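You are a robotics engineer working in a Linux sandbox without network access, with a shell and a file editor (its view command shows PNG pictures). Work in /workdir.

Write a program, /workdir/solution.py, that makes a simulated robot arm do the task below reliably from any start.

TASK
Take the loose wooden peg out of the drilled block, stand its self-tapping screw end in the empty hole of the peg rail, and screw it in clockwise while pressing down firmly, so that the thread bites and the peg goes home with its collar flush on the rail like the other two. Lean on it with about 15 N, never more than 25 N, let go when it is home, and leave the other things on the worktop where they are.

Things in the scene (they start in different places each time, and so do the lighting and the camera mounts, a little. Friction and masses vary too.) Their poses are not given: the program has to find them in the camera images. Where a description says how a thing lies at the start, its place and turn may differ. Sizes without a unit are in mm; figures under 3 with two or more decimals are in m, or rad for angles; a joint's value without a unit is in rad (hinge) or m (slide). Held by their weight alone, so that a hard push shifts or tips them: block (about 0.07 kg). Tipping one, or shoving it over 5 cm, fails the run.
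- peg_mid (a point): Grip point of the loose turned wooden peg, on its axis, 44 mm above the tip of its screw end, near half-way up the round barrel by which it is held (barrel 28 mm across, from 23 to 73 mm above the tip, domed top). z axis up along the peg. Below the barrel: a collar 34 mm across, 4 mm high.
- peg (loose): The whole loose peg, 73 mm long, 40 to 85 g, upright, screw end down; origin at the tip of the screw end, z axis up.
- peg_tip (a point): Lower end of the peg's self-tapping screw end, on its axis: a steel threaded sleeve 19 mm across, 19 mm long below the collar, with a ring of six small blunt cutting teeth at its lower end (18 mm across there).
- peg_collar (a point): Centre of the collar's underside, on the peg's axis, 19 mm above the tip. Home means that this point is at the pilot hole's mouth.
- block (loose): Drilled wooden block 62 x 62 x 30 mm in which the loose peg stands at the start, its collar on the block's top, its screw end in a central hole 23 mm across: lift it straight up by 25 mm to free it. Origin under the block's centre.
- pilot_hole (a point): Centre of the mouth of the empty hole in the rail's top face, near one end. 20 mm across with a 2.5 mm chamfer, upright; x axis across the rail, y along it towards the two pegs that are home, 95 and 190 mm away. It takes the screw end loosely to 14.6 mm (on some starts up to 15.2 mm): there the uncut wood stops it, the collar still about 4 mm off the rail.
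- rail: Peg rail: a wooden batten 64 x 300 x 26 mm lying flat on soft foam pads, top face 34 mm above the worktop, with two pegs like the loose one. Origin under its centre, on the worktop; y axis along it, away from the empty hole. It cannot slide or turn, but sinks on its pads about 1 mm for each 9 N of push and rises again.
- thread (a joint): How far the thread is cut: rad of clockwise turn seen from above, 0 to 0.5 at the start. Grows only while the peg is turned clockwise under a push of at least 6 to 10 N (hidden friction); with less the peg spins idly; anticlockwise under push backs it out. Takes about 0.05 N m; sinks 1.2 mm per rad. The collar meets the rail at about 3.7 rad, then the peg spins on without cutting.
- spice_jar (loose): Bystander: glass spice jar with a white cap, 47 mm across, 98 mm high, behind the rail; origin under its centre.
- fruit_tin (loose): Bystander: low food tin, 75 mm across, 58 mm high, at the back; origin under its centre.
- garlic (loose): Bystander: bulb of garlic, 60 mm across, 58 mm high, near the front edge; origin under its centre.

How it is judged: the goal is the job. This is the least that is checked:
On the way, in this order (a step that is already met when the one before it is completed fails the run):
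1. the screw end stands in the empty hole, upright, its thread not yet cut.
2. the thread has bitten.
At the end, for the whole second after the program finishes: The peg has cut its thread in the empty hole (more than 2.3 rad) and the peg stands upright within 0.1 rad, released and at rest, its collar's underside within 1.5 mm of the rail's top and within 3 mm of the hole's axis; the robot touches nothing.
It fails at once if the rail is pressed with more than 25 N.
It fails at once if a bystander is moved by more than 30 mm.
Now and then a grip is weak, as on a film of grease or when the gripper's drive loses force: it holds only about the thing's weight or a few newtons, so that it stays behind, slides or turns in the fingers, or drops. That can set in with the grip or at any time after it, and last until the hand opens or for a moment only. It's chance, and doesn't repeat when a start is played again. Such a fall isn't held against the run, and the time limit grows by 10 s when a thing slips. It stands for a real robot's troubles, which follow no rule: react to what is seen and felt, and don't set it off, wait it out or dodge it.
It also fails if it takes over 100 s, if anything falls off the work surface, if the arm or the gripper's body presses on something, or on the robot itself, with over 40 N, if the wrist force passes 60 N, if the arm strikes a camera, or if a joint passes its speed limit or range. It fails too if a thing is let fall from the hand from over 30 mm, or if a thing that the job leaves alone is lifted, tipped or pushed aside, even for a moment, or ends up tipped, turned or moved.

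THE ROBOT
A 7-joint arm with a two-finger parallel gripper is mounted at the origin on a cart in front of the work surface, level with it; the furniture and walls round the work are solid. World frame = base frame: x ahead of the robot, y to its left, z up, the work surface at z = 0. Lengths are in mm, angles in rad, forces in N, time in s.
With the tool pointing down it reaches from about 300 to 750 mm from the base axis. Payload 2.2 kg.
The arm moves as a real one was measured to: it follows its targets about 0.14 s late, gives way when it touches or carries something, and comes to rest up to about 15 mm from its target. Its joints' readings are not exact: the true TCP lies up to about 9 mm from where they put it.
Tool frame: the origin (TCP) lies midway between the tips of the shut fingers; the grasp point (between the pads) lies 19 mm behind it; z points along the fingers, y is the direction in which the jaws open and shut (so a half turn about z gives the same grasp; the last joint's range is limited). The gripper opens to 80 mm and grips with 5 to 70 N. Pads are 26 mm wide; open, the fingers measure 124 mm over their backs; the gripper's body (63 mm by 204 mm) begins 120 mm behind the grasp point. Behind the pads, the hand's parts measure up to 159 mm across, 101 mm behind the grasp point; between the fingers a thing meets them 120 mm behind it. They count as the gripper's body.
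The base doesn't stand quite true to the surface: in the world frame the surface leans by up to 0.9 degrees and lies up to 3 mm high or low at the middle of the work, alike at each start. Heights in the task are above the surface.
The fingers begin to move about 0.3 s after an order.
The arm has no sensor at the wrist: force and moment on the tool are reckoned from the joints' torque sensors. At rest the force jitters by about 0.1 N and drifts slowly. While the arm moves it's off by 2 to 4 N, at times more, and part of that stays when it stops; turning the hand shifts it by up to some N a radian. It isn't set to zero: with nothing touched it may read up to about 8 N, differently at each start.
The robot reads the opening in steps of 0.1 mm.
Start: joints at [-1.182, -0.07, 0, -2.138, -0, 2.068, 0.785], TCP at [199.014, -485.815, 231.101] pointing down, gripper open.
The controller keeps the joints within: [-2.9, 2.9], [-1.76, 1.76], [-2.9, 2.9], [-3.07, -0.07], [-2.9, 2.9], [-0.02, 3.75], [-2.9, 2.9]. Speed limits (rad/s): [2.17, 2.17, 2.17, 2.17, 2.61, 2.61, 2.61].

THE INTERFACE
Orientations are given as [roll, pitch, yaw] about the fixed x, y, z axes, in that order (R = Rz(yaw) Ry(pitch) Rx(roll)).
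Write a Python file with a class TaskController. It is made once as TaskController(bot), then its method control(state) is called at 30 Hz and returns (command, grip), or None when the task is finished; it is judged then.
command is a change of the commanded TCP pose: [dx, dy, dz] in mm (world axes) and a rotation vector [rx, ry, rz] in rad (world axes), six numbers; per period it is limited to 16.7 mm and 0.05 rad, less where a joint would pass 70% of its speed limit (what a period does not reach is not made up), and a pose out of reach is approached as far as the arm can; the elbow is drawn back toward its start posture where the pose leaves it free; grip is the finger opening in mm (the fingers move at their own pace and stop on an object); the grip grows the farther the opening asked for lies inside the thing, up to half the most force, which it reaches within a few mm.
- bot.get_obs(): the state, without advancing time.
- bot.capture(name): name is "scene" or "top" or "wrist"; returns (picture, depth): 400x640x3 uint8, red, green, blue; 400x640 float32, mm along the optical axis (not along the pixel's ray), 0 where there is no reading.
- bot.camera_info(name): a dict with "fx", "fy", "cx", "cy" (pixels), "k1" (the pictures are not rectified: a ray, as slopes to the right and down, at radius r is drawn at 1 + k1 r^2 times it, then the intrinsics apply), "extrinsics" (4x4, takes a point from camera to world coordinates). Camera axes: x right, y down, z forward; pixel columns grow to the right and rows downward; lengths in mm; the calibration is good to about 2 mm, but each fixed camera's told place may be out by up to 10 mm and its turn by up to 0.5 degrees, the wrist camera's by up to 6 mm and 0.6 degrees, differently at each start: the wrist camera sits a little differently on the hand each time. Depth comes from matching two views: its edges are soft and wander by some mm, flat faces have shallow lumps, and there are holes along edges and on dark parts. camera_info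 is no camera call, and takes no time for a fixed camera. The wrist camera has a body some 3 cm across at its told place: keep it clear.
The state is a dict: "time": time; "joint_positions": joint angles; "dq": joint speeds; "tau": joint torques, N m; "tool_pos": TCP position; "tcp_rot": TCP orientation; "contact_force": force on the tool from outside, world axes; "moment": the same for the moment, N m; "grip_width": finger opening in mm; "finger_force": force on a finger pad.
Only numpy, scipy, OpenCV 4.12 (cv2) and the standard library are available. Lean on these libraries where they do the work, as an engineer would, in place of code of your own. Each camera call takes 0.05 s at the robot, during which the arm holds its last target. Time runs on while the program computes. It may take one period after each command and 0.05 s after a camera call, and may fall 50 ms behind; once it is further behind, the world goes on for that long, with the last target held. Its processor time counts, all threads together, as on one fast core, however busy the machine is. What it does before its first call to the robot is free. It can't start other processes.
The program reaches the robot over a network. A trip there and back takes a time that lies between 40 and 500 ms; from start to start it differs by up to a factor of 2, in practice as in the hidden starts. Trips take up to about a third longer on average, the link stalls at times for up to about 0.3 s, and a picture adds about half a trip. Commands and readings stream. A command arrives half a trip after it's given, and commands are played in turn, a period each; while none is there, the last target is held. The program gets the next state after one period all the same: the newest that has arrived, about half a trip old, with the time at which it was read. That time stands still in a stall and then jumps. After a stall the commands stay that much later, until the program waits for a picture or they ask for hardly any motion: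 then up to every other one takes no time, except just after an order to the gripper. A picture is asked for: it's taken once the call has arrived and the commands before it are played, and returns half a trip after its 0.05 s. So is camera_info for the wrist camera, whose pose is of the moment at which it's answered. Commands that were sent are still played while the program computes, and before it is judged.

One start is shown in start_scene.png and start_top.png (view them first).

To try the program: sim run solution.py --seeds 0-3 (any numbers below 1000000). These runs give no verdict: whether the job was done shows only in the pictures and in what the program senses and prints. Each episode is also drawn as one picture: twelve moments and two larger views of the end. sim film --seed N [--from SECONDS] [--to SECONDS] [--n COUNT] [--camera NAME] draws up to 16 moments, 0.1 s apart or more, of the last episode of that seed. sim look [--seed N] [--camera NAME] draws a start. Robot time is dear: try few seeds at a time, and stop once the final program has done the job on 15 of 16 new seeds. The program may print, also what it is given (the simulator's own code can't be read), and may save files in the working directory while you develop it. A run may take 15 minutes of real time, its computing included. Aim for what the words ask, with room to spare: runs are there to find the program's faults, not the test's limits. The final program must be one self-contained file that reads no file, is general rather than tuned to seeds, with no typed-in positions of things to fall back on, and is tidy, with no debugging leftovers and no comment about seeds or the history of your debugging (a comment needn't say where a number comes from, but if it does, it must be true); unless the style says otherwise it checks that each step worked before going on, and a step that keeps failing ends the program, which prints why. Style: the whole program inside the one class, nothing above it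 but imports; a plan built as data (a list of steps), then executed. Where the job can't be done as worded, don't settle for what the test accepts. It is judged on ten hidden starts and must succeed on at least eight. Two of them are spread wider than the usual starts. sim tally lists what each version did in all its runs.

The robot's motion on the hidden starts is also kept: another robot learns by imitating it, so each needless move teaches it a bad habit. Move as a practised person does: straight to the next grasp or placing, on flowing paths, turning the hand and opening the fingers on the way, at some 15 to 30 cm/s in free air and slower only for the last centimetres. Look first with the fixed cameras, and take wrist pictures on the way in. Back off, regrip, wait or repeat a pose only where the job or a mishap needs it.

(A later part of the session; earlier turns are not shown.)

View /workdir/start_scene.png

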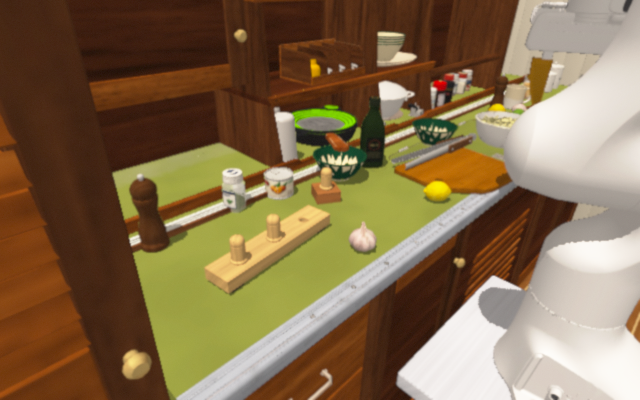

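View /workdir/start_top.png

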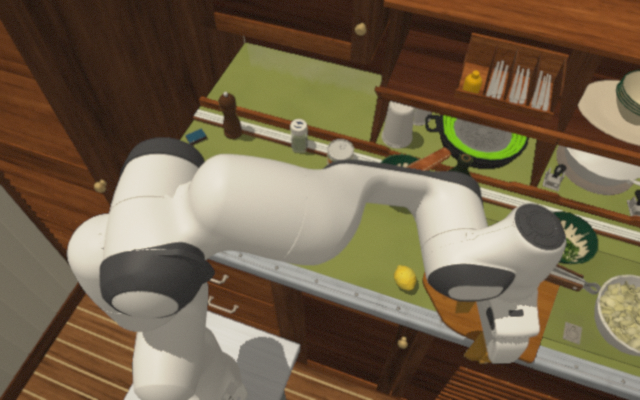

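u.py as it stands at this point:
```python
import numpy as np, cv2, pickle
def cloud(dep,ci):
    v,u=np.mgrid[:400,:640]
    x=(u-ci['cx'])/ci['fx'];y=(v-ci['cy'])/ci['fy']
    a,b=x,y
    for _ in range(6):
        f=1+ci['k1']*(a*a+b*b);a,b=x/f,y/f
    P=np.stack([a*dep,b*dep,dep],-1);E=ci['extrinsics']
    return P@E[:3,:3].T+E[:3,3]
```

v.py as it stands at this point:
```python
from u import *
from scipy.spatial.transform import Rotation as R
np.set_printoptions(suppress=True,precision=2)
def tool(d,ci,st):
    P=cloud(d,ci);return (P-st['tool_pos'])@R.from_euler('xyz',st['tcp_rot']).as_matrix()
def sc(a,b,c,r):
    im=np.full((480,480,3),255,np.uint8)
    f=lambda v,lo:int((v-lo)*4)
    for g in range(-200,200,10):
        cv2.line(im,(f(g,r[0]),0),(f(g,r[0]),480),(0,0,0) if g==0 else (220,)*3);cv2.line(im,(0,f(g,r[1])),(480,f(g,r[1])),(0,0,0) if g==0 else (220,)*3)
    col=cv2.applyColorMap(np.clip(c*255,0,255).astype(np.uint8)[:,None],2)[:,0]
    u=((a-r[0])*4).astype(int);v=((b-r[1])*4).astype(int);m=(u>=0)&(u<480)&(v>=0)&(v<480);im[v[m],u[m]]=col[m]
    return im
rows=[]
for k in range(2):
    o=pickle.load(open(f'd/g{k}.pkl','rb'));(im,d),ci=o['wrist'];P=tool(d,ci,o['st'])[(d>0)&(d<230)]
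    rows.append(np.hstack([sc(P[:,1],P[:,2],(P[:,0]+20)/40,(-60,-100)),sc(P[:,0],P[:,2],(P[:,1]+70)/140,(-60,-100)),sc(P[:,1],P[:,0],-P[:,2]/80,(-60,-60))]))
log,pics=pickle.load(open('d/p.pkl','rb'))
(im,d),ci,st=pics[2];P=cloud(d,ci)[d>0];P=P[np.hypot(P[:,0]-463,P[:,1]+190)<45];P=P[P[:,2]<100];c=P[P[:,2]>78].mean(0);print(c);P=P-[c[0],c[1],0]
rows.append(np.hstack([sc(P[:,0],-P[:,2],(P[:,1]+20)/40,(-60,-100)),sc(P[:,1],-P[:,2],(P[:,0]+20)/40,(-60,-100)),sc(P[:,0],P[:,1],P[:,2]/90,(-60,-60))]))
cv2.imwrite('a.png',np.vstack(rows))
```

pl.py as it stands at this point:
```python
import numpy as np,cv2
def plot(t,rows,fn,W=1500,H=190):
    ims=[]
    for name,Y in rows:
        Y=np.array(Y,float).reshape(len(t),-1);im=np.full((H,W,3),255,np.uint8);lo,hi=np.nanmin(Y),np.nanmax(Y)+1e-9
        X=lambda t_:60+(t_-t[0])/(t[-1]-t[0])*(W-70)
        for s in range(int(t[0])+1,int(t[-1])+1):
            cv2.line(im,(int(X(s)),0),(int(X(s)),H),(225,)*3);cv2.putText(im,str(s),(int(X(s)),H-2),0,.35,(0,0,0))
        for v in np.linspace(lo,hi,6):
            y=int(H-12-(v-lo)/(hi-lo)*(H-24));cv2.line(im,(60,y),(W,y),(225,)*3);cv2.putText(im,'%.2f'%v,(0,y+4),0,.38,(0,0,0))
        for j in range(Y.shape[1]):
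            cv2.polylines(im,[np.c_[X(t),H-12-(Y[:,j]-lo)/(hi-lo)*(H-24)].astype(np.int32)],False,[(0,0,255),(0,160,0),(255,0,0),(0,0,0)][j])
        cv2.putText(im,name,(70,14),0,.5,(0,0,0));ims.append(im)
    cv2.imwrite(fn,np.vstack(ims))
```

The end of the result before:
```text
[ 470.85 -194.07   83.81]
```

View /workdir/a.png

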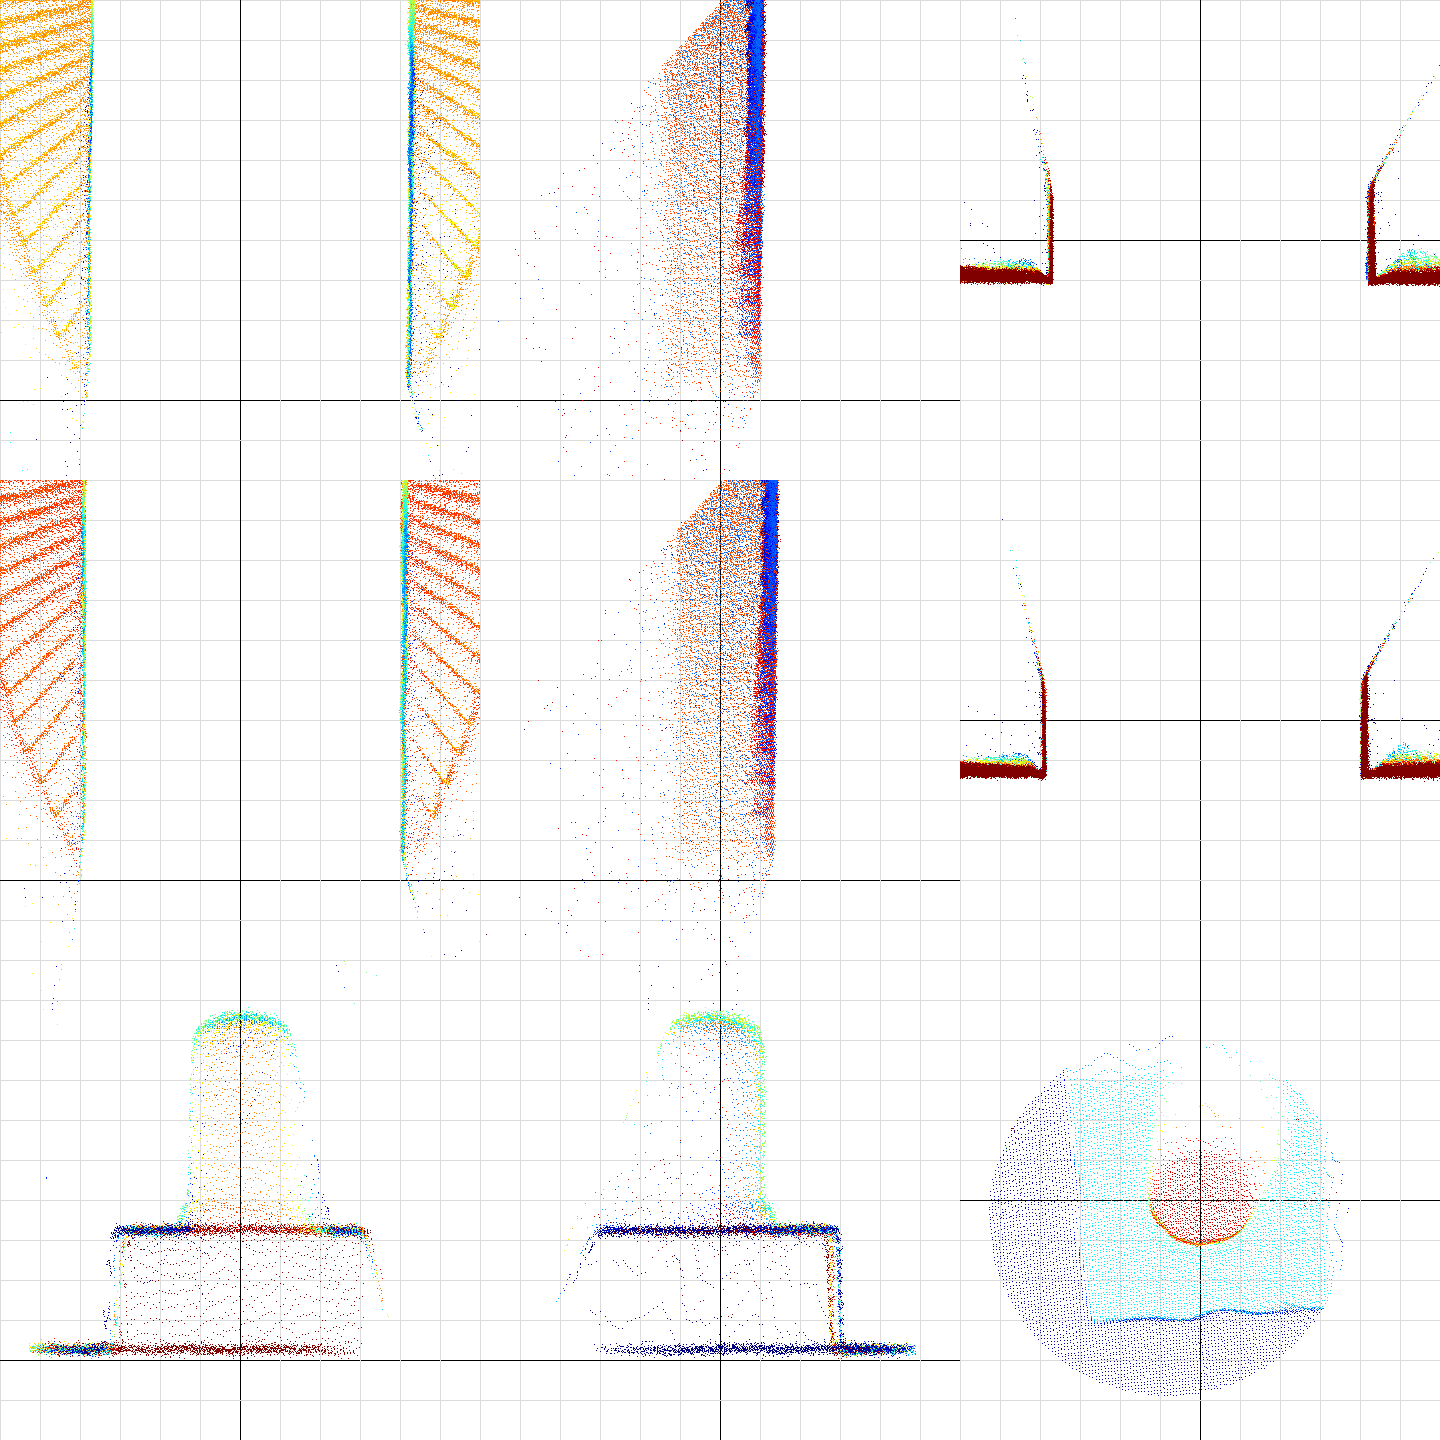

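```bash
cd /workdir; cat > v.py <<'E'
from u import *
from scipy.spatial.transform import Rotation as R
np.set_printoptions(suppress=True,precision=2,linewidth=150)
def tool(d,ci,st):
    P=cloud(d,ci);return (P-st['tool_pos'])@R.from_euler('xyz',st['tcp_rot']).as_matrix()
log,pics=pickle.load(open('d/p.pkl','rb'))
L=[]
for k in range(8):
    o=pickle.load(open(f'd/g{k}.pkl','rb'));L.append((*o['wrist'],o['st']))
for (im,d),ci,st in L+pics[2:5]:
    P=tool(d,ci,st)[(d>0)&(d<230)];w=st['grip_width']/2
    r=[]
    for z0 in (-30,-70):
        Q=P[abs(P[:,2]-z0)<15];r2=[]
        ys=[];xs=[]
        for s in (-1,1):
            F=Q[(Q[:,1]*s>w-10)&(Q[:,1]*s<w+25)];x=np.percentile(F[:,0],85);xs.append(x)
            ys.append(np.median(F[(F[:,0]<x-6)&(F[:,0]>x-20),1]))
        r+=[np.mean(xs),np.mean(ys),ys[1]-ys[0]-2*w]
    # silhouette on side plane
    E=ci['extrinsics'];c=(E[:3,3]-st['tool_pos'])@R.from_euler('xyz',st['tcp_rot']).as_matrix()
    S=P[(P[:,0]>r[0]-4)&(P[:,2]<10)];S=c+(S-c)*((r[0]-c[0])/(S[:,0]-c[0]))[:,None]
    o=abs(S[:,1]-r[1])-w
    zz=[np.percentile(S[abs(o-a)<.7,2],99)for a in(5,10,15,20)]
    print(np.array(r),np.array(zz),np.mean(zz).round(2))
(im,d),ci,st=pics[2];P=cloud(d,ci)[d>0];P=P[np.hypot(P[:,0]-470.5,P[:,1]+197)<20];P=P[(P[:,2]<100)&(P[:,1]>-200)];r=np.hypot(P[:,0]-471.5,P[:,1]+197)
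print([ (a,np.median(P[(abs(r-a)<.5)&(P[:,2]>72),2]).round(1)) for a in range(1,14)])
E
python3 v.py
```

```text
[ 9.58  2.4  -0.21  9.92  2.8  -0.36] [-11.61 -18.82 -28.01 -39.03] -24.37
[12.98  0.85 -0.61 13.34  1.08 -0.52] [-11.43 -20.01 -29.23 -39.61] -25.07
[ 8.27  1.52 -0.29  8.45  1.46 -0.69] [ -8.42 -15.77 -26.14 -35.34] -21.42
[10.32 -3.47 -0.24 10.74 -3.23 -0.53] [ -9.74 -19.49 -28.52 -36.85] -23.65
[13.99  0.7  -0.38 14.33  0.91 -0.47] [ -4.54 -12.8  -23.69 -33.54] -18.64
[12.27  2.46 -0.2  12.64  2.63 -0.26] [-12.19 -21.75 -29.94 -39.05] -25.73
[17.1   2.02 -0.49 17.22  2.11 -0.55] [ -7.54 -14.88 -25.57 -35.55] -20.88
[12.76 -0.97 -0.64 13.23 -0.97 -0.81] [-12.1  -20.79 -29.83 -38.8 ] -25.38
[ 9.61  2.41 -0.53  9.98  2.81 -0.65] [-11.55 -19.89 -29.38 -39.69] -25.13
[ 9.6   2.39 -0.54  9.93  2.78 -0.61] [-10.5  -17.84 -28.94 -39.79] -24.27
[ 9.62  2.34 -0.64  9.89  2.81 -0.59] [ -9.28 -17.73 -27.66 -40.33] -23.75
[(1, np.float64(86.0)), (2, np.float64(85.9)), (3, np.float64(86.1)), (4, np.float64(85.7)), (5, np.float64(85.7)), (6, np.float64(85.3)), (7, np.float64(85.3)), (8, np.float64(84.8)), (9, np.float64(84.2)), (10, np.float64(83.7)), (11, np.float64(83.1)), (12, np.float64(82.2)), (13, np.float64(79.9))]
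```

```bash
cd /workdir; cat > solution.py <<'E'
from collections import Counter, deque
from itertools import permutations

import cv2
import numpy as np
from scipy import ndimage
from scipy.optimize import least_squares
from scipy.spatial.transform import Rotation


class TaskController:
    """Takes the loose peg from its block and screws it into the peg rail.

    Units are mm, rad, N and s. A hand pose is (x, y, z, lean about x, lean
    about y, yaw), with the yaw unwrapped and no lean meaning straight down.
    Steps are generators that yield one command per control period.
    """

    class Mishap(Exception):
        """A step did not have the effect it should."""

    DT = 1 / 30
    UP = np.array([0.0, 0.0, 1.0])

    # The things.
    PEG_LENGTH = 73.0
    BARREL_RADIUS = 14.0
    DOME_RADIUS = 21.0
    HOME_HEIGHT = 54.0       # dome above the collar's underside
    PEG_PITCH = 95.0
    RAIL_TOP = 34.0
    SEAT_DEPTH = 14.6

    # The hand.
    PAD_HALF_WIDTH = 12.8
    FINGER_TAPER = 0.54      # a finger's thickness per mm behind its tip
    OPEN, SHUT = 56.0, 20.0
    GRIP_DEPTH = 47.5        # fingertips below the dome, just above the collar

    # The motion.
    SPEED, TURN_SPEED = 280.0, 1.4
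    PUSH = 15.0
    STROKE = 4.3
    WOUND_WRIST = -1.75      # last joint before a screwing stroke
    MAX_TRIES = 4

    def __init__(self, bot):
        self.bot = bot
        # (name, action, step to go back to if the action fails)
        self.plan = [
            ("survey", self.survey, "survey"),
            ("approach", self.approach, "survey"),
            ("grasp", self.grasp, "approach"),
            ("carry", self.carry, "approach"),
            ("insert", self.insert, "carry"),
            ("screw", self.screw, "screw"),
            ("release", self.release, "release"),
        ]
        self.program = self.execute()
        self.state = None
        self.pose = None
        self.grip = self.OPEN
        self.trim = np.zeros(3)
        self.recent = deque(maxlen=12)
        self.forces = deque(maxlen=10)
        self.rays = {}
        self.mount = None

    def control(self, state):
        self.state = state
        self.forces.append(state["contact_force"][2])
        command = next(self.program, None)
        return None if command is None else (command, self.grip)

    def execute(self):
        self.pose = np.r_[self.state["tool_pos"], 0.0, 0.0, self.state["tcp_rot"][2]]
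        self.recent.extend([self.pose[:3].copy()] * self.recent.maxlen)
        names = [step[0] for step in self.plan]
        failures = Counter()
        index = 0
        while index < len(self.plan):
            name, action, fallback = self.plan[index]
            try:
                yield from action()
                index += 1
            except self.Mishap as mishap:
                print(f"{name}: {mishap}")
                return

    # ------------------------------------------------------------- steps

    def survey(self):
        self.wrist_info = self.bot.camera_info("wrist")
        position, rotation = self.tool()
        told = self.wrist_info["extrinsics"]
        self.mount = rotation.T @ told[:3, :3], rotation.T @ (told[:3, 3] - position)
        self.calibrated = False
        self.peg, self.hole = self.find_layout()
        yield from ()

    def approach(self):
        yaw = self.wound_yaw(self.hole) - 1.2
        yield from self.move([self.peg + 35 * self.UP], yaw=yaw)
        points, eye = self.wrist_view()
        peg = self.find_standing_peg(points, self.peg)
        self.hole = self.hole + peg - self.peg
        self.peg = peg

    def grasp(self):
        goal = self.peg - self.GRIP_DEPTH * self.UP
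        yield from self.move([self.peg + 5 * self.UP, goal], speed=130)
        yield from self.settle(1.0)
        self.grip = self.SHUT
        yield from self.wait_for_fingers()
        if abs(self.state["grip_width"] - 2 * self.BARREL_RADIUS) > 2.5:
            raise self.Mishap("the fingers did not close on the barrel")

    def carry(self):
        yaw = self.wound_yaw(self.hole)
        reach = self.PEG_LENGTH - self.GRIP_DEPTH
        goal = self.hole + (reach + 35) * self.UP - 22 * np.array([np.cos(yaw), np.sin(yaw), 0])
        above = np.r_[self.pose[:2], goal[2] + 5]
        yield from self.move([above, goal], yaw=yaw, speed=220)
        points, eye = self.wrist_view()
        self.tip = self.find_held_peg(points)
        self.hole = self.find_hole(points, eye, self.hole)

    def insert(self):
        over = self.hole - self.turn_of(self.pose).apply(self.tip)
        yield from self.move([over + 18 * self.UP, over + 5 * self.UP], speed=100)
        yield from self.settle(0.8, axes=slice(0, 2))
        self.force_zero = np.mean(self.forces)
        for _ in range(90):
            if self.push() > 5:
                break
            yield from self.shift(-30 * self.DT * self.UP, servo=(0, 0, 0))
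        depth = over[2] - self.state["tool_pos"][2]
        print('depth', depth)
        if depth < 10:
            raise self.Mishap("the screw end did not enter the hole")

    def screw(self):
        for _ in range(45):
            yield from self.lean(self.PUSH)
        print('z0', self.state["tool_pos"][2])
        for step in np.diff(self.ease(self.STROKE / self.TURN_SPEED), prepend=0):
            yield from self.lean(self.PUSH, -self.STROKE * step)
        for _ in range(10):
            yield from self.lean(self.PUSH)
        print('z1', self.state["tool_pos"][2])

    def release(self):
        for _ in range(45):
            if self.push() < 4:
                break
            yield from self.lean(0.0)
        self.grip = self.OPEN
        yield from self.wait_for_fingers()
        yield from self.move([self.state["tool_pos"] + 80 * self.UP], speed=180)
        points, eye = self.wrist_view()
        plane = self.fit_plane(points[self.near(points, self.hole, 60) & (abs(points[..., 2] - self.hole[2]) < 8)])
        top = self.find_standing_peg(points, self.hole + self.HOME_HEIGHT * self.UP)
        print('height', self.height_over(top, plane), top - self.hole)

    # ------------------------------------------------------------ motion

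    @staticmethod
    def turn_of(pose):
        return Rotation.from_rotvec([pose[3], pose[4], 0]) * Rotation.from_euler("xz", [np.pi, pose[5]])

    def tool(self):
        """The hand's measured position and rotation matrix."""
        return self.state["tool_pos"], Rotation.from_euler("xyz", self.state["tcp_rot"]).as_matrix()

    def wound_yaw(self, place):
        """Yaw at which the wrist, over a place, has a whole stroke before it."""
        return np.arctan2(place[1], place[0]) + np.pi / 4 - self.WOUND_WRIST

    def push(self):
        return np.mean(list(self.forces)[-3:]) - self.force_zero

    def send(self, pose, servo=(1, 1, 1)):
        """One period's command. The trim takes out the error the arm comes to rest with."""
        due = np.array(self.recent)[:8]
        position = self.state["tool_pos"]
        error = np.clip(position, due.min(0), due.max(0)) - position
        trim = np.clip(self.trim + 2.5 * self.DT * np.clip(error, -4, 4) * servo, -18, 18)
        shift = pose[:3] + trim - self.pose[:3] - self.trim
        turn = (self.turn_of(pose) * self.turn_of(self.pose).inv()).as_rotvec()
        self.pose, self.trim = pose, trim
        self.recent.append(pose[:3].copy())
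        yield np.r_[shift, turn]

    def shift(self, offset, servo=(1, 1, 1)):
        yield from self.send(self.pose + np.r_[offset, 0, 0, 0], servo)

    def ease(self, cruise_time, ramp=0.35):
        """Progress from 0 to 1, per period, with smooth speeding up and slowing down."""
        total = max(cruise_time, ramp) + ramp
        count = int(np.ceil(total / self.DT))
        time = (np.arange(count) + 0.5) * total / count
        speed = 1 - np.cos(np.pi * np.minimum(np.minimum(time, total - time) / ramp, 1))
        return np.cumsum(speed) / speed.sum()

    def move(self, waypoints, yaw=None, speed=SPEED):
        """Flow through the waypoints, rounding the corners and turning on the way."""
        corners = np.array([self.pose[:3], *waypoints])
        path = [corners[0]]
        u = np.linspace(0, 1, 12)[:, None]
        for before, corner, after in zip(corners, corners[1:], corners[2:]):
            a, b = (leg * min(0.5, 40 / (np.linalg.norm(leg) + 1e-9)) for leg in (before - corner, after - corner))
            path.extend(corner + (1 - u) ** 2 * a + u ** 2 * b)
        path = np.array([*path, corners[-1]])
        length = np.r_[0, np.cumsum(np.linalg.norm(np.diff(path, axis=0), axis=1))]
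        start = self.pose[3:].copy()
        turn = np.array([0, 0, start[2] if yaw is None else yaw]) - start
        for done in self.ease(max(length[-1] / speed, np.linalg.norm(turn) / self.TURN_SPEED)):
            position = [np.interp(done * length[-1], length, axis) for axis in path.T]
            yield from self.send(np.r_[position, start + done * turn])

    def settle(self, tolerance, axes=slice(0, 3)):
        for _ in range(60):
            if np.abs(self.state["tool_pos"] - self.pose[:3])[axes].max() < tolerance:
                return
            yield from self.send(self.pose)

    def wait_for_fingers(self):
        widths = deque(maxlen=3)
        start = self.state["grip_width"]
        for _ in range(50):
            yield from self.send(self.pose, servo=(0, 0, 0))
            widths.append(self.state["grip_width"])
            if abs(widths[-1] - start) > 3 and np.ptp(widths) < 0.3:
                return

    def lean(self, force, turn=0.0):
        """One period of pressing down with a force while turning about the peg's axis."""
        pose = self.pose.copy()
        pose[2] += np.clip(1.5 * (self.push() - force), -20, 30) * self.DT
        pose[5] += turn
        pose[:2] += (self.turn_of(self.pose).apply(self.tip) - self.turn_of(pose).apply(self.tip))[:2]
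        yield from self.send(pose, servo=(0, 0, 0))

    # -------------------------------------------------------- perception

    def camera_points(self, name, info, depth):
        """Each pixel's point in the camera frame; NaN where there is no reading."""
        if name not in self.rays:
            rows, columns = np.indices(depth.shape, dtype=np.float32)
            drawn = np.dstack([(columns - info["cx"]) / info["fx"], (rows - info["cy"]) / info["fy"]])
            slopes = drawn
            for _ in range(3):
                slopes = drawn / (1 + info["k1"] * (slopes[..., :1] ** 2 + slopes[..., 1:] ** 2))
            self.rays[name] = np.dstack([slopes, np.ones_like(depth)]).astype(np.float32)
        return self.rays[name] * np.where(depth > 0, depth, np.nan)[..., None]

    @staticmethod
    def transform(points, rotation, offset):
        return cv2.transform(points, np.c_[rotation, offset])

    @staticmethod
    def near(points, place, radius):
        return np.hypot(points[..., 0] - place[0], points[..., 1] - place[1]) < radius

    @staticmethod
    def height_over(points, plane):
        return points[..., 2] - points[..., 0] * plane[0] - points[..., 1] * plane[1] - plane[2]

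    def fit_plane(self, points, tolerances=(4, 2, 1.5)):
        """The level face most of the points lie on, as z = a x + b y + c."""
        if len(points) < 200:
            raise self.Mishap("no flat face where one should be")
        points = points[::1 + len(points) // 4000].astype(float)
        design = np.c_[points[:, :2], np.ones(len(points))]
        plane = np.array([0, 0, np.median(points[:, 2])])
        for tolerance in tolerances:
            on = abs(self.height_over(points, plane)) < tolerance
            plane = np.linalg.lstsq(design[on], points[on, 2], rcond=None)[0]
        return plane

    def find_layout(self):
        """Rough places of the loose peg's dome and of the hole, from the scene camera."""
        picture, depth = self.bot.capture("scene")
        info = self.bot.camera_info("scene")
        camera = info["extrinsics"]
        points = self.transform(self.camera_points("scene", info, depth), camera[:3, :3], camera[:3, 3])
        in_reach = self.near(points, (0, 0), 780) & (points[..., 0] > 280)
        table = self.fit_plane(points[in_reach & (abs(points[..., 2]) < 25)], (12, 6, 3, 3))
        height = self.height_over(points, table)
        hue, saturation, value = cv2.split(cv2.cvtColor(picture, cv2.COLOR_RGB2HSV))
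        wood = (hue >= 10) & (hue <= 28) & (saturation > 50) & (saturation < 175) & (value > 60)
        labels, _ = ndimage.label(in_reach & wood & (height > 50) & (height < 95))
        raised = points[in_reach & (height > 15)], height[in_reach & (height > 15)]
        pegs = []
        for label, box in enumerate(ndimage.find_objects(labels), 1):
            blob = labels[box] == label
            if blob.sum() < 35 or not 70 < height[box][blob].max() < 94:
                continue
            front = np.median(points[box][blob], axis=0)[:2]
            away = front - camera[:2, 3]
            pegs.append(front + 7 * away / np.linalg.norm(away))
        level = raised[0][abs(raised[1] - 32) < 7, :2]

        def rail_score(pair):
            middle, end = pegs[pair[0]], pegs[pair[1]]
            gap = np.linalg.norm(middle - end)
            if abs(gap - self.PEG_PITCH) > 15:
                return 0
            along = (middle - end) / gap
            s, t = ((level - middle) @ np.array([along, [-along[1], along[0]]]).T).T
            return np.sum((s > 60) & (s < 145) & (abs(t) < 30))

        pair = max(permutations(range(len(pegs)), 2), key=rail_score, default=None)
        if pair is None or rail_score(pair) < 100:
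            raise self.Mishap("the rail is not in sight")
        middle, end = pegs[pair[0]], pegs[pair[1]]
        hole = middle + self.PEG_PITCH * (middle - end) / np.linalg.norm(middle - end)

        def block_score(peg):
            around = raised[1][self.near(raised[0], peg, 45)]
            return np.mean(abs(around - 26) < 9) if np.sum(around > 100) < 10 else 0

        loose = max((peg for i, peg in enumerate(pegs) if i not in pair), key=block_score, default=None)
        if loose is None or block_score(loose) < 0.3:
            raise self.Mishap("the loose peg is not in sight")
        return (np.r_[loose, table @ [*loose, 1] + 30 + self.HOME_HEIGHT],
                np.r_[hole, table @ [*hole, 1] + self.RAIL_TOP])

    def wrist_view(self):
        """World points of a wrist picture, and the place it was taken from."""
        _, depth = self.bot.capture("wrist")
        self.state = self.bot.get_obs()
        self.recent.extend([self.pose[:3].copy()] * 6)
        points = self.camera_points("wrist", self.wrist_info, depth)
        if not self.calibrated:
            self.calibrate_mount(self.transform(points, *self.mount))
        position, rotation = self.tool()
        eye = position + rotation @ self.mount[1]
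        return self.transform(points, rotation @ self.mount[0], eye), eye

    def calibrate_mount(self, points):
        """Correct the wrist camera's place so that the fingers appear where they are."""
        eye, half = self.mount[1], self.state["grip_width"] / 2
        points = points[(points[..., 2] < 5) & (points[..., 2] > -55) & (abs(points[..., 1]) < half + 32)]
        stretch = points[abs(points[:, 2] + 30) < 15]
        sides, pads = [], []
        for sign in (-1, 1):
            finger = stretch[stretch[:, 1] * sign > half - 10]
            sides.append(np.percentile(finger[:, 0], 85))
            pads.append(np.median(finger[abs(finger[:, 0] - sides[-1] + 13) < 7, 1]))
        side, middle = np.mean(sides), np.mean(pads)
        flank = points[points[:, 0] > side - 4]
        flank = eye + (flank - eye) * ((side - eye[0]) / (flank[:, :1] - eye[0]))
        thickness = abs(flank[:, 1] - middle) - half
        tip = np.mean([np.percentile(flank[abs(thickness - t) < 0.7, 2], 99) + t / self.FINGER_TAPER
                       for t in range(5, 21, 3)])
        print('cal', side - self.PAD_HALF_WIDTH, middle, tip)
        self.mount = self.mount[0], eye - [side - self.PAD_HALF_WIDTH, middle, tip]
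        self.calibrated = True

    def peg_distance(self, points, top, axis):
        """Signed distance of points from the barrel and dome of a peg."""
        offset = points - top
        along = offset @ axis
        radial = np.linalg.norm(offset - along[:, None] * axis, axis=1)
        dome = np.hypot(radial, np.maximum(along + self.DOME_RADIUS, 0)) - self.DOME_RADIUS
        return np.maximum(radial - self.BARREL_RADIUS, dome)

    def fit_peg(self, points, top, axis, free_axis=False):
        """Fit a peg's dome and axis to points, starting from a guess."""
        points = points[::1 + len(points) // 900].astype(float)
        across = np.linalg.svd(axis[None])[2][1:]

        def shape(v):
            direction = axis + v[3:] @ across / 40 if free_axis else axis
            return top + v[:3], direction / np.linalg.norm(direction)

        fit = least_squares(lambda v: self.peg_distance(points, *shape(v)), np.zeros(5 if free_axis else 3),
                            loss="cauchy", f_scale=0.7, max_nfev=25, xtol=1e-3)
        print('fit', np.mean(abs(fit.fun) < 1.2), len(points))
        if np.mean(abs(fit.fun) < 1.2) < 0.5:
            raise self.Mishap("what is seen does not have the peg's shape")
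        return shape(fit.x)

    def find_standing_peg(self, points, guess):
        points = points[self.near(points, guess, 40) & (abs(points[..., 2] - guess[2] + 12) < 27)]
        if len(points) < 200:
            raise self.Mishap("the peg is not where it was expected")
        summit = np.percentile(points[:, 2], 95)
        top = np.r_[np.median(points[points[:, 2] > summit - 5, :2], axis=0), summit]
        return self.fit_peg(points[self.near(points, top, 19)], top, self.UP)[0]

    def find_held_peg(self, points):
        """The tip of the peg between the fingers, in the tool frame."""
        position, rotation = self.tool()
        points = self.transform(points, rotation.T, -rotation.T @ position)
        points = points[(abs(points[..., 1]) < 10) & (abs(points[..., 0]) < 28) & (abs(points[..., 2] + 35) < 33)]
        if len(points) < 200:
            raise self.Mishap("the peg is not in the hand")
        top = np.array([0, 0, np.percentile(points[:, 2], 3)])
        top, axis = self.fit_peg(points, top, -self.UP, free_axis=True)
        print('held', top, axis)
        return top - self.PEG_LENGTH * axis

    def find_hole(self, points, eye, guess):
        """Centre of the hole's mouth: the round dip in the rail's top face."""
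        rail = self.fit_plane(points[self.near(points, guess, 45) & (abs(points[..., 2] - guess[2]) < 10)])
        height = self.height_over(points, rail)
        eye_height = self.height_over(eye, rail)
        on_rail = eye + (points - eye) * (eye_height / (eye_height - height))[..., None]
        labels, _ = ndimage.label(ndimage.binary_closing((height < -2.5) & self.near(on_rail, guess, 45)))
        for label, box in enumerate(ndimage.find_objects(labels), 1):
            dip = on_rail[box][labels[box] == label]
            dip = dip[np.isfinite(dip[:, 0])]
            if len(dip) > 150:
                (x, y), sizes, _ = cv2.minAreaRect(dip[:, :2].astype(np.float32))
                print('dip', sizes, dip.mean(0) - [x, y, 0], dip.mean(0) - guess)
                if 17 < min(sizes) and max(sizes) < 27:
                    return dip.mean(0)
        raise self.Mishap("the hole is not in sight")
E
cat > devtail.py <<'E'

import pickle, os, time
_Base = TaskController
class _Bot:
    def __init__(s,b): s.b=b; s.pics=[]
    def get_obs(s): return s.b.get_obs()
    def camera_info(s,n): return s.b.camera_info(n)
    def capture(s,n):
        r=s.b.capture(n); s.pics.append((n,r,s.b.get_obs())); return r
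class TaskController(_Base):
    def __init__(s,bot):
        np.set_printoptions(suppress=True,precision=2)
        super().__init__(_Bot(bot)); s.log=[]; s.k=len(os.listdir('/workdir/d')); print('log',s.k); s.marks=[]
        def wrap(n,f):
            def g():
                s.marks.append((n,round(s.state['time'],1))); return (yield from f())
            return g
        s.plan=[(p[0],wrap(p[0],p[1]),*p[2:]) for p in s.plan]
        s.f=open('/workdir/d/r%d.pkl'%s.k,'wb'); s.np_=0
    def control(s,st):
        try: r=super().control(st)
        except Exception:
            import traceback; print(traceback.format_exc()); r=None
        pickle.dump(('s',st,s.pose.copy(),s.trim.copy(),s.grip),s.f)
        while s.np_<len(s.bot.pics):
            pickle.dump(('p',*s.bot.pics[s.np_],s.mount,s.wrist_info),s.f); s.np_+=1
        s.f.flush()
        if r is None: print(' '.join('%s@%s'%m for m in s.marks))
        return r
E
cat > go.sh <<'E'
cat solution.py devtail.py $2 > dev.py; sim run dev.py --seeds $1
E
cat > show.py <<'E'
import sys;from u import *;from pl import *
from scipy.spatial.transform import Rotation as R
def load(k):
    f=open(f'd/r{k}.pkl','rb');S=[];P=[]
    while 1:
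        try:x=pickle.load(f)
        except Exception:break
        (S if x[0]=='s' else P).append(x[1:])
    return S,P
if __name__=='__main__':
    log,pics=load(sys.argv[1])
    if len(sys.argv)>2: log=[l for l in log if float(sys.argv[2])<l[0]['time']<float(sys.argv[3])]
    g=lambda k:np.array([l[0][k] for l in log]);t=g('time');c=np.array([l[1] for l in log]);tr=np.array([l[2] for l in log])
    p=g('tool_pos');z=R.from_euler('xyz',g('tcp_rot')).apply([0,0,1])
    i=np.argmax(g('contact_force')[:,2])
    plot(t,[('err',np.clip(p-c[:,:3],-8,20)),('trim',tr[:,:3]),('pos',np.clip(p-p[i],-8,8)),('tilt',z[:,:2]),('Fz',g('contact_force')[:,2]),('Fxy',g('contact_force')[:,:2]),('q7',g('joint_positions')[:,[0,2,4,6]]),('w,ff',np.c_[g('grip_width'),g('finger_force')])],'a.png',H=170)
    I=[p[1][0] for p in pics[1:9]]
    if len(I)%2:I.append(I[0]*0)
    cv2.imwrite('b.png',np.vstack([np.hstack(I[i:i+2]) for i in range(0,len(I),2)])[...,::-1])
E
cat > off.py <<'E'
from u import *;from solution import TaskController as T
np.set_printoptions(suppress=True,precision=1)
for k in range(8):
    o=pickle.load(open(f'd/g{k}.pkl','rb'))
    class B:
        capture=lambda s,n:o[n][0];camera_info=lambda s,n:o[n][1]
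    print(T(B()).find_layout())
E
python3 off.py && sh go.sh 0-0
```

```text
(array([ 461.3, -190.1,   83.3]), array([542.1,  15.9,  36.6]))
(array([ 509.2, -256.3,   83.9]), array([473.6, -10.7,  36.6]))
(array([ 539.8, -139. ,   73.9]), array([489.9, -18. ,  26.6]))
(array([ 508.8, -166.2,   76.2]), array([533.6,  45.3,  30.1]))
(array([ 469.8, -217.4,   86.9]), array([534.7,  -3.8,  39.1]))
(array([ 522.8, -188.2,   86.9]), array([499.5,  -3.4,  39.8]))
(array([ 461.7, -249.4,   84.9]), array([514.6,  32.9,  37.6]))
(array([ 496.6, -153. ,   78.8]), array([549.2,  15. ,  31.1]))
seed 0: ran (6.25 s)
  peaks (forces smoothed over 0.04 s; joint_speed as a share of its limit): {'wrist_N': 1.39, 'joint_speed': 0.37}
  printed:
    log 9
    cal -3.1703672 2.4317398 0.7597239416360893
    fit 0.9079320113314447 706
    grasp: the fingers did not close on the barrel
    survey@0.0 approach@0.0 grasp@2.6
seed 0 drawn, picture: /workdir/pics/film_10_0.png
1 run
```

```bash
cd /workdir; python3 show.py 9
```

View /workdir/a.png

View /workdir/pics/film_10_0.png

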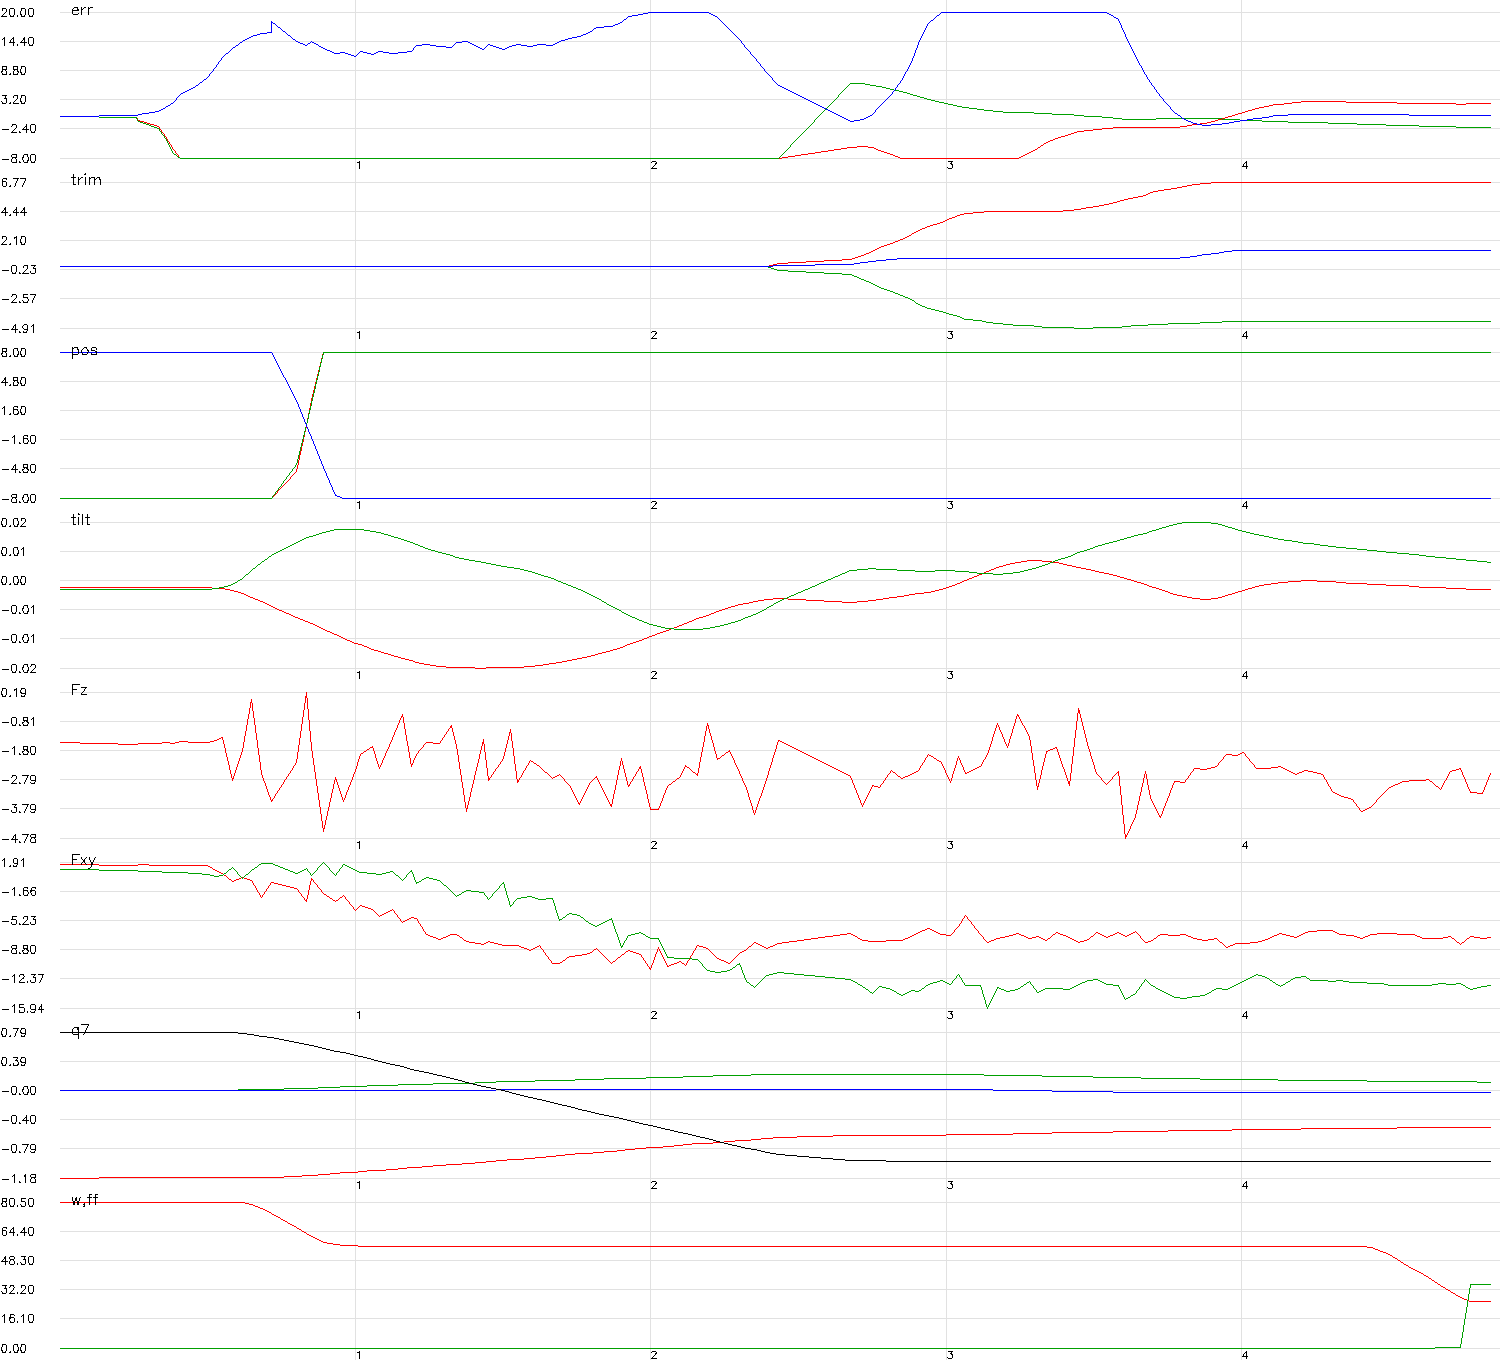

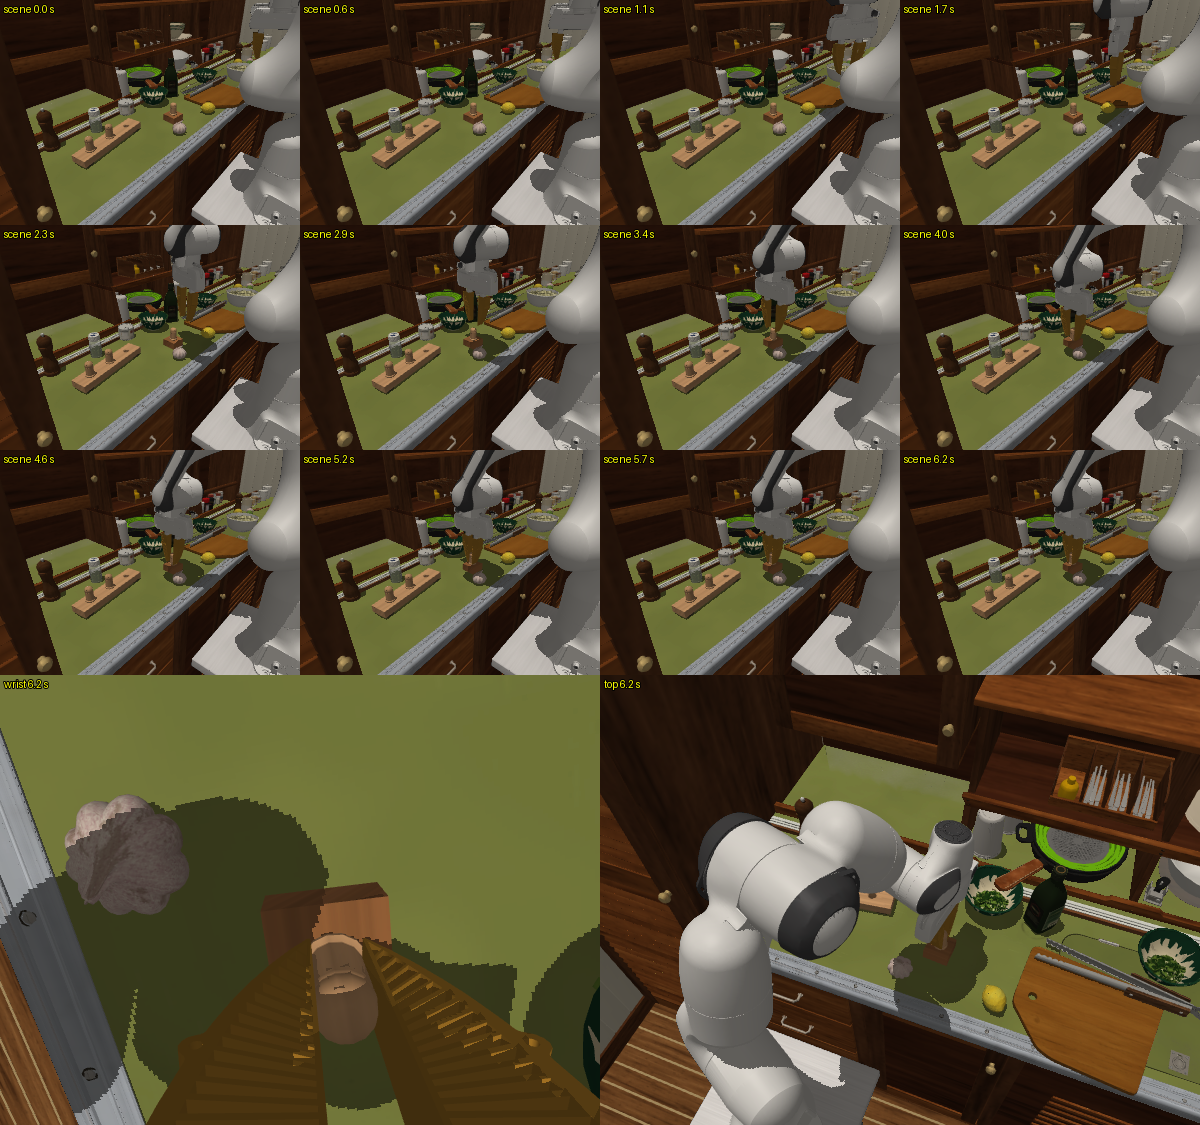

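```bash
cd /workdir; python3 - <<'E'
s=open('solution.py').read()
s=s.replace('if abs(self.state["grip_width"] - 2 * self.BARREL_RADIUS) > 2.5:','if not 23 < self.state["grip_width"] < 29.5:')
s=s.replace("OPEN, SHUT = 56.0, 20.0","OPEN, SHUT = 52.0, 18.0")
s=s.replace("2.5 * self.DT * np.clip(error, -4, 4)","1.8 * self.DT * np.clip(error, -4, 4)")
open('solution.py','w').write(s)
E
sh go.sh 0-0; python3 show.py 10
```

View /workdir/a.png

View /workdir/b.png

```text
seed 0: ran (20.75 s, 0.06 s of it while the program computed)
  peaks (forces smoothed over 0.04 s; joint_speed as a share of its limit): {'wrist_N': 21.41, 'joint_speed': 0.52}
  printed:
    log 10
    cal -3.1198053 2.4605665 0.5865882132719511
    fit 0.9192634560906515 706
    fit 0.95260663507109 844
    held [ -2.66  -0.26 -49.21] [-0.01 -0.02 -1.  ]
    dip (13.159083366394043, 61.35652160644531) [ 0.87 -0.25 38.54] [-37.02  -5.19   0.38]
    dip (21.995105743408203, 21.21146011352539) [-0.51  0.04 38.59] [-0.93  1.65  0.43]
    depth 15.196374932564055
    z0 45.913367071839744
    z1 42.348794265786864
    fit 0.8901808785529716 774
    height 54.87490964280825 [-1.01 -4.04 61.53]
    survey@0.0 approach@0.0 grasp@2.6 carry@4.8 insert@6.6 screw@10.7 release@15.9
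seed 0 drawn, picture: /workdir/pics/film_11_0.png
1 run
```

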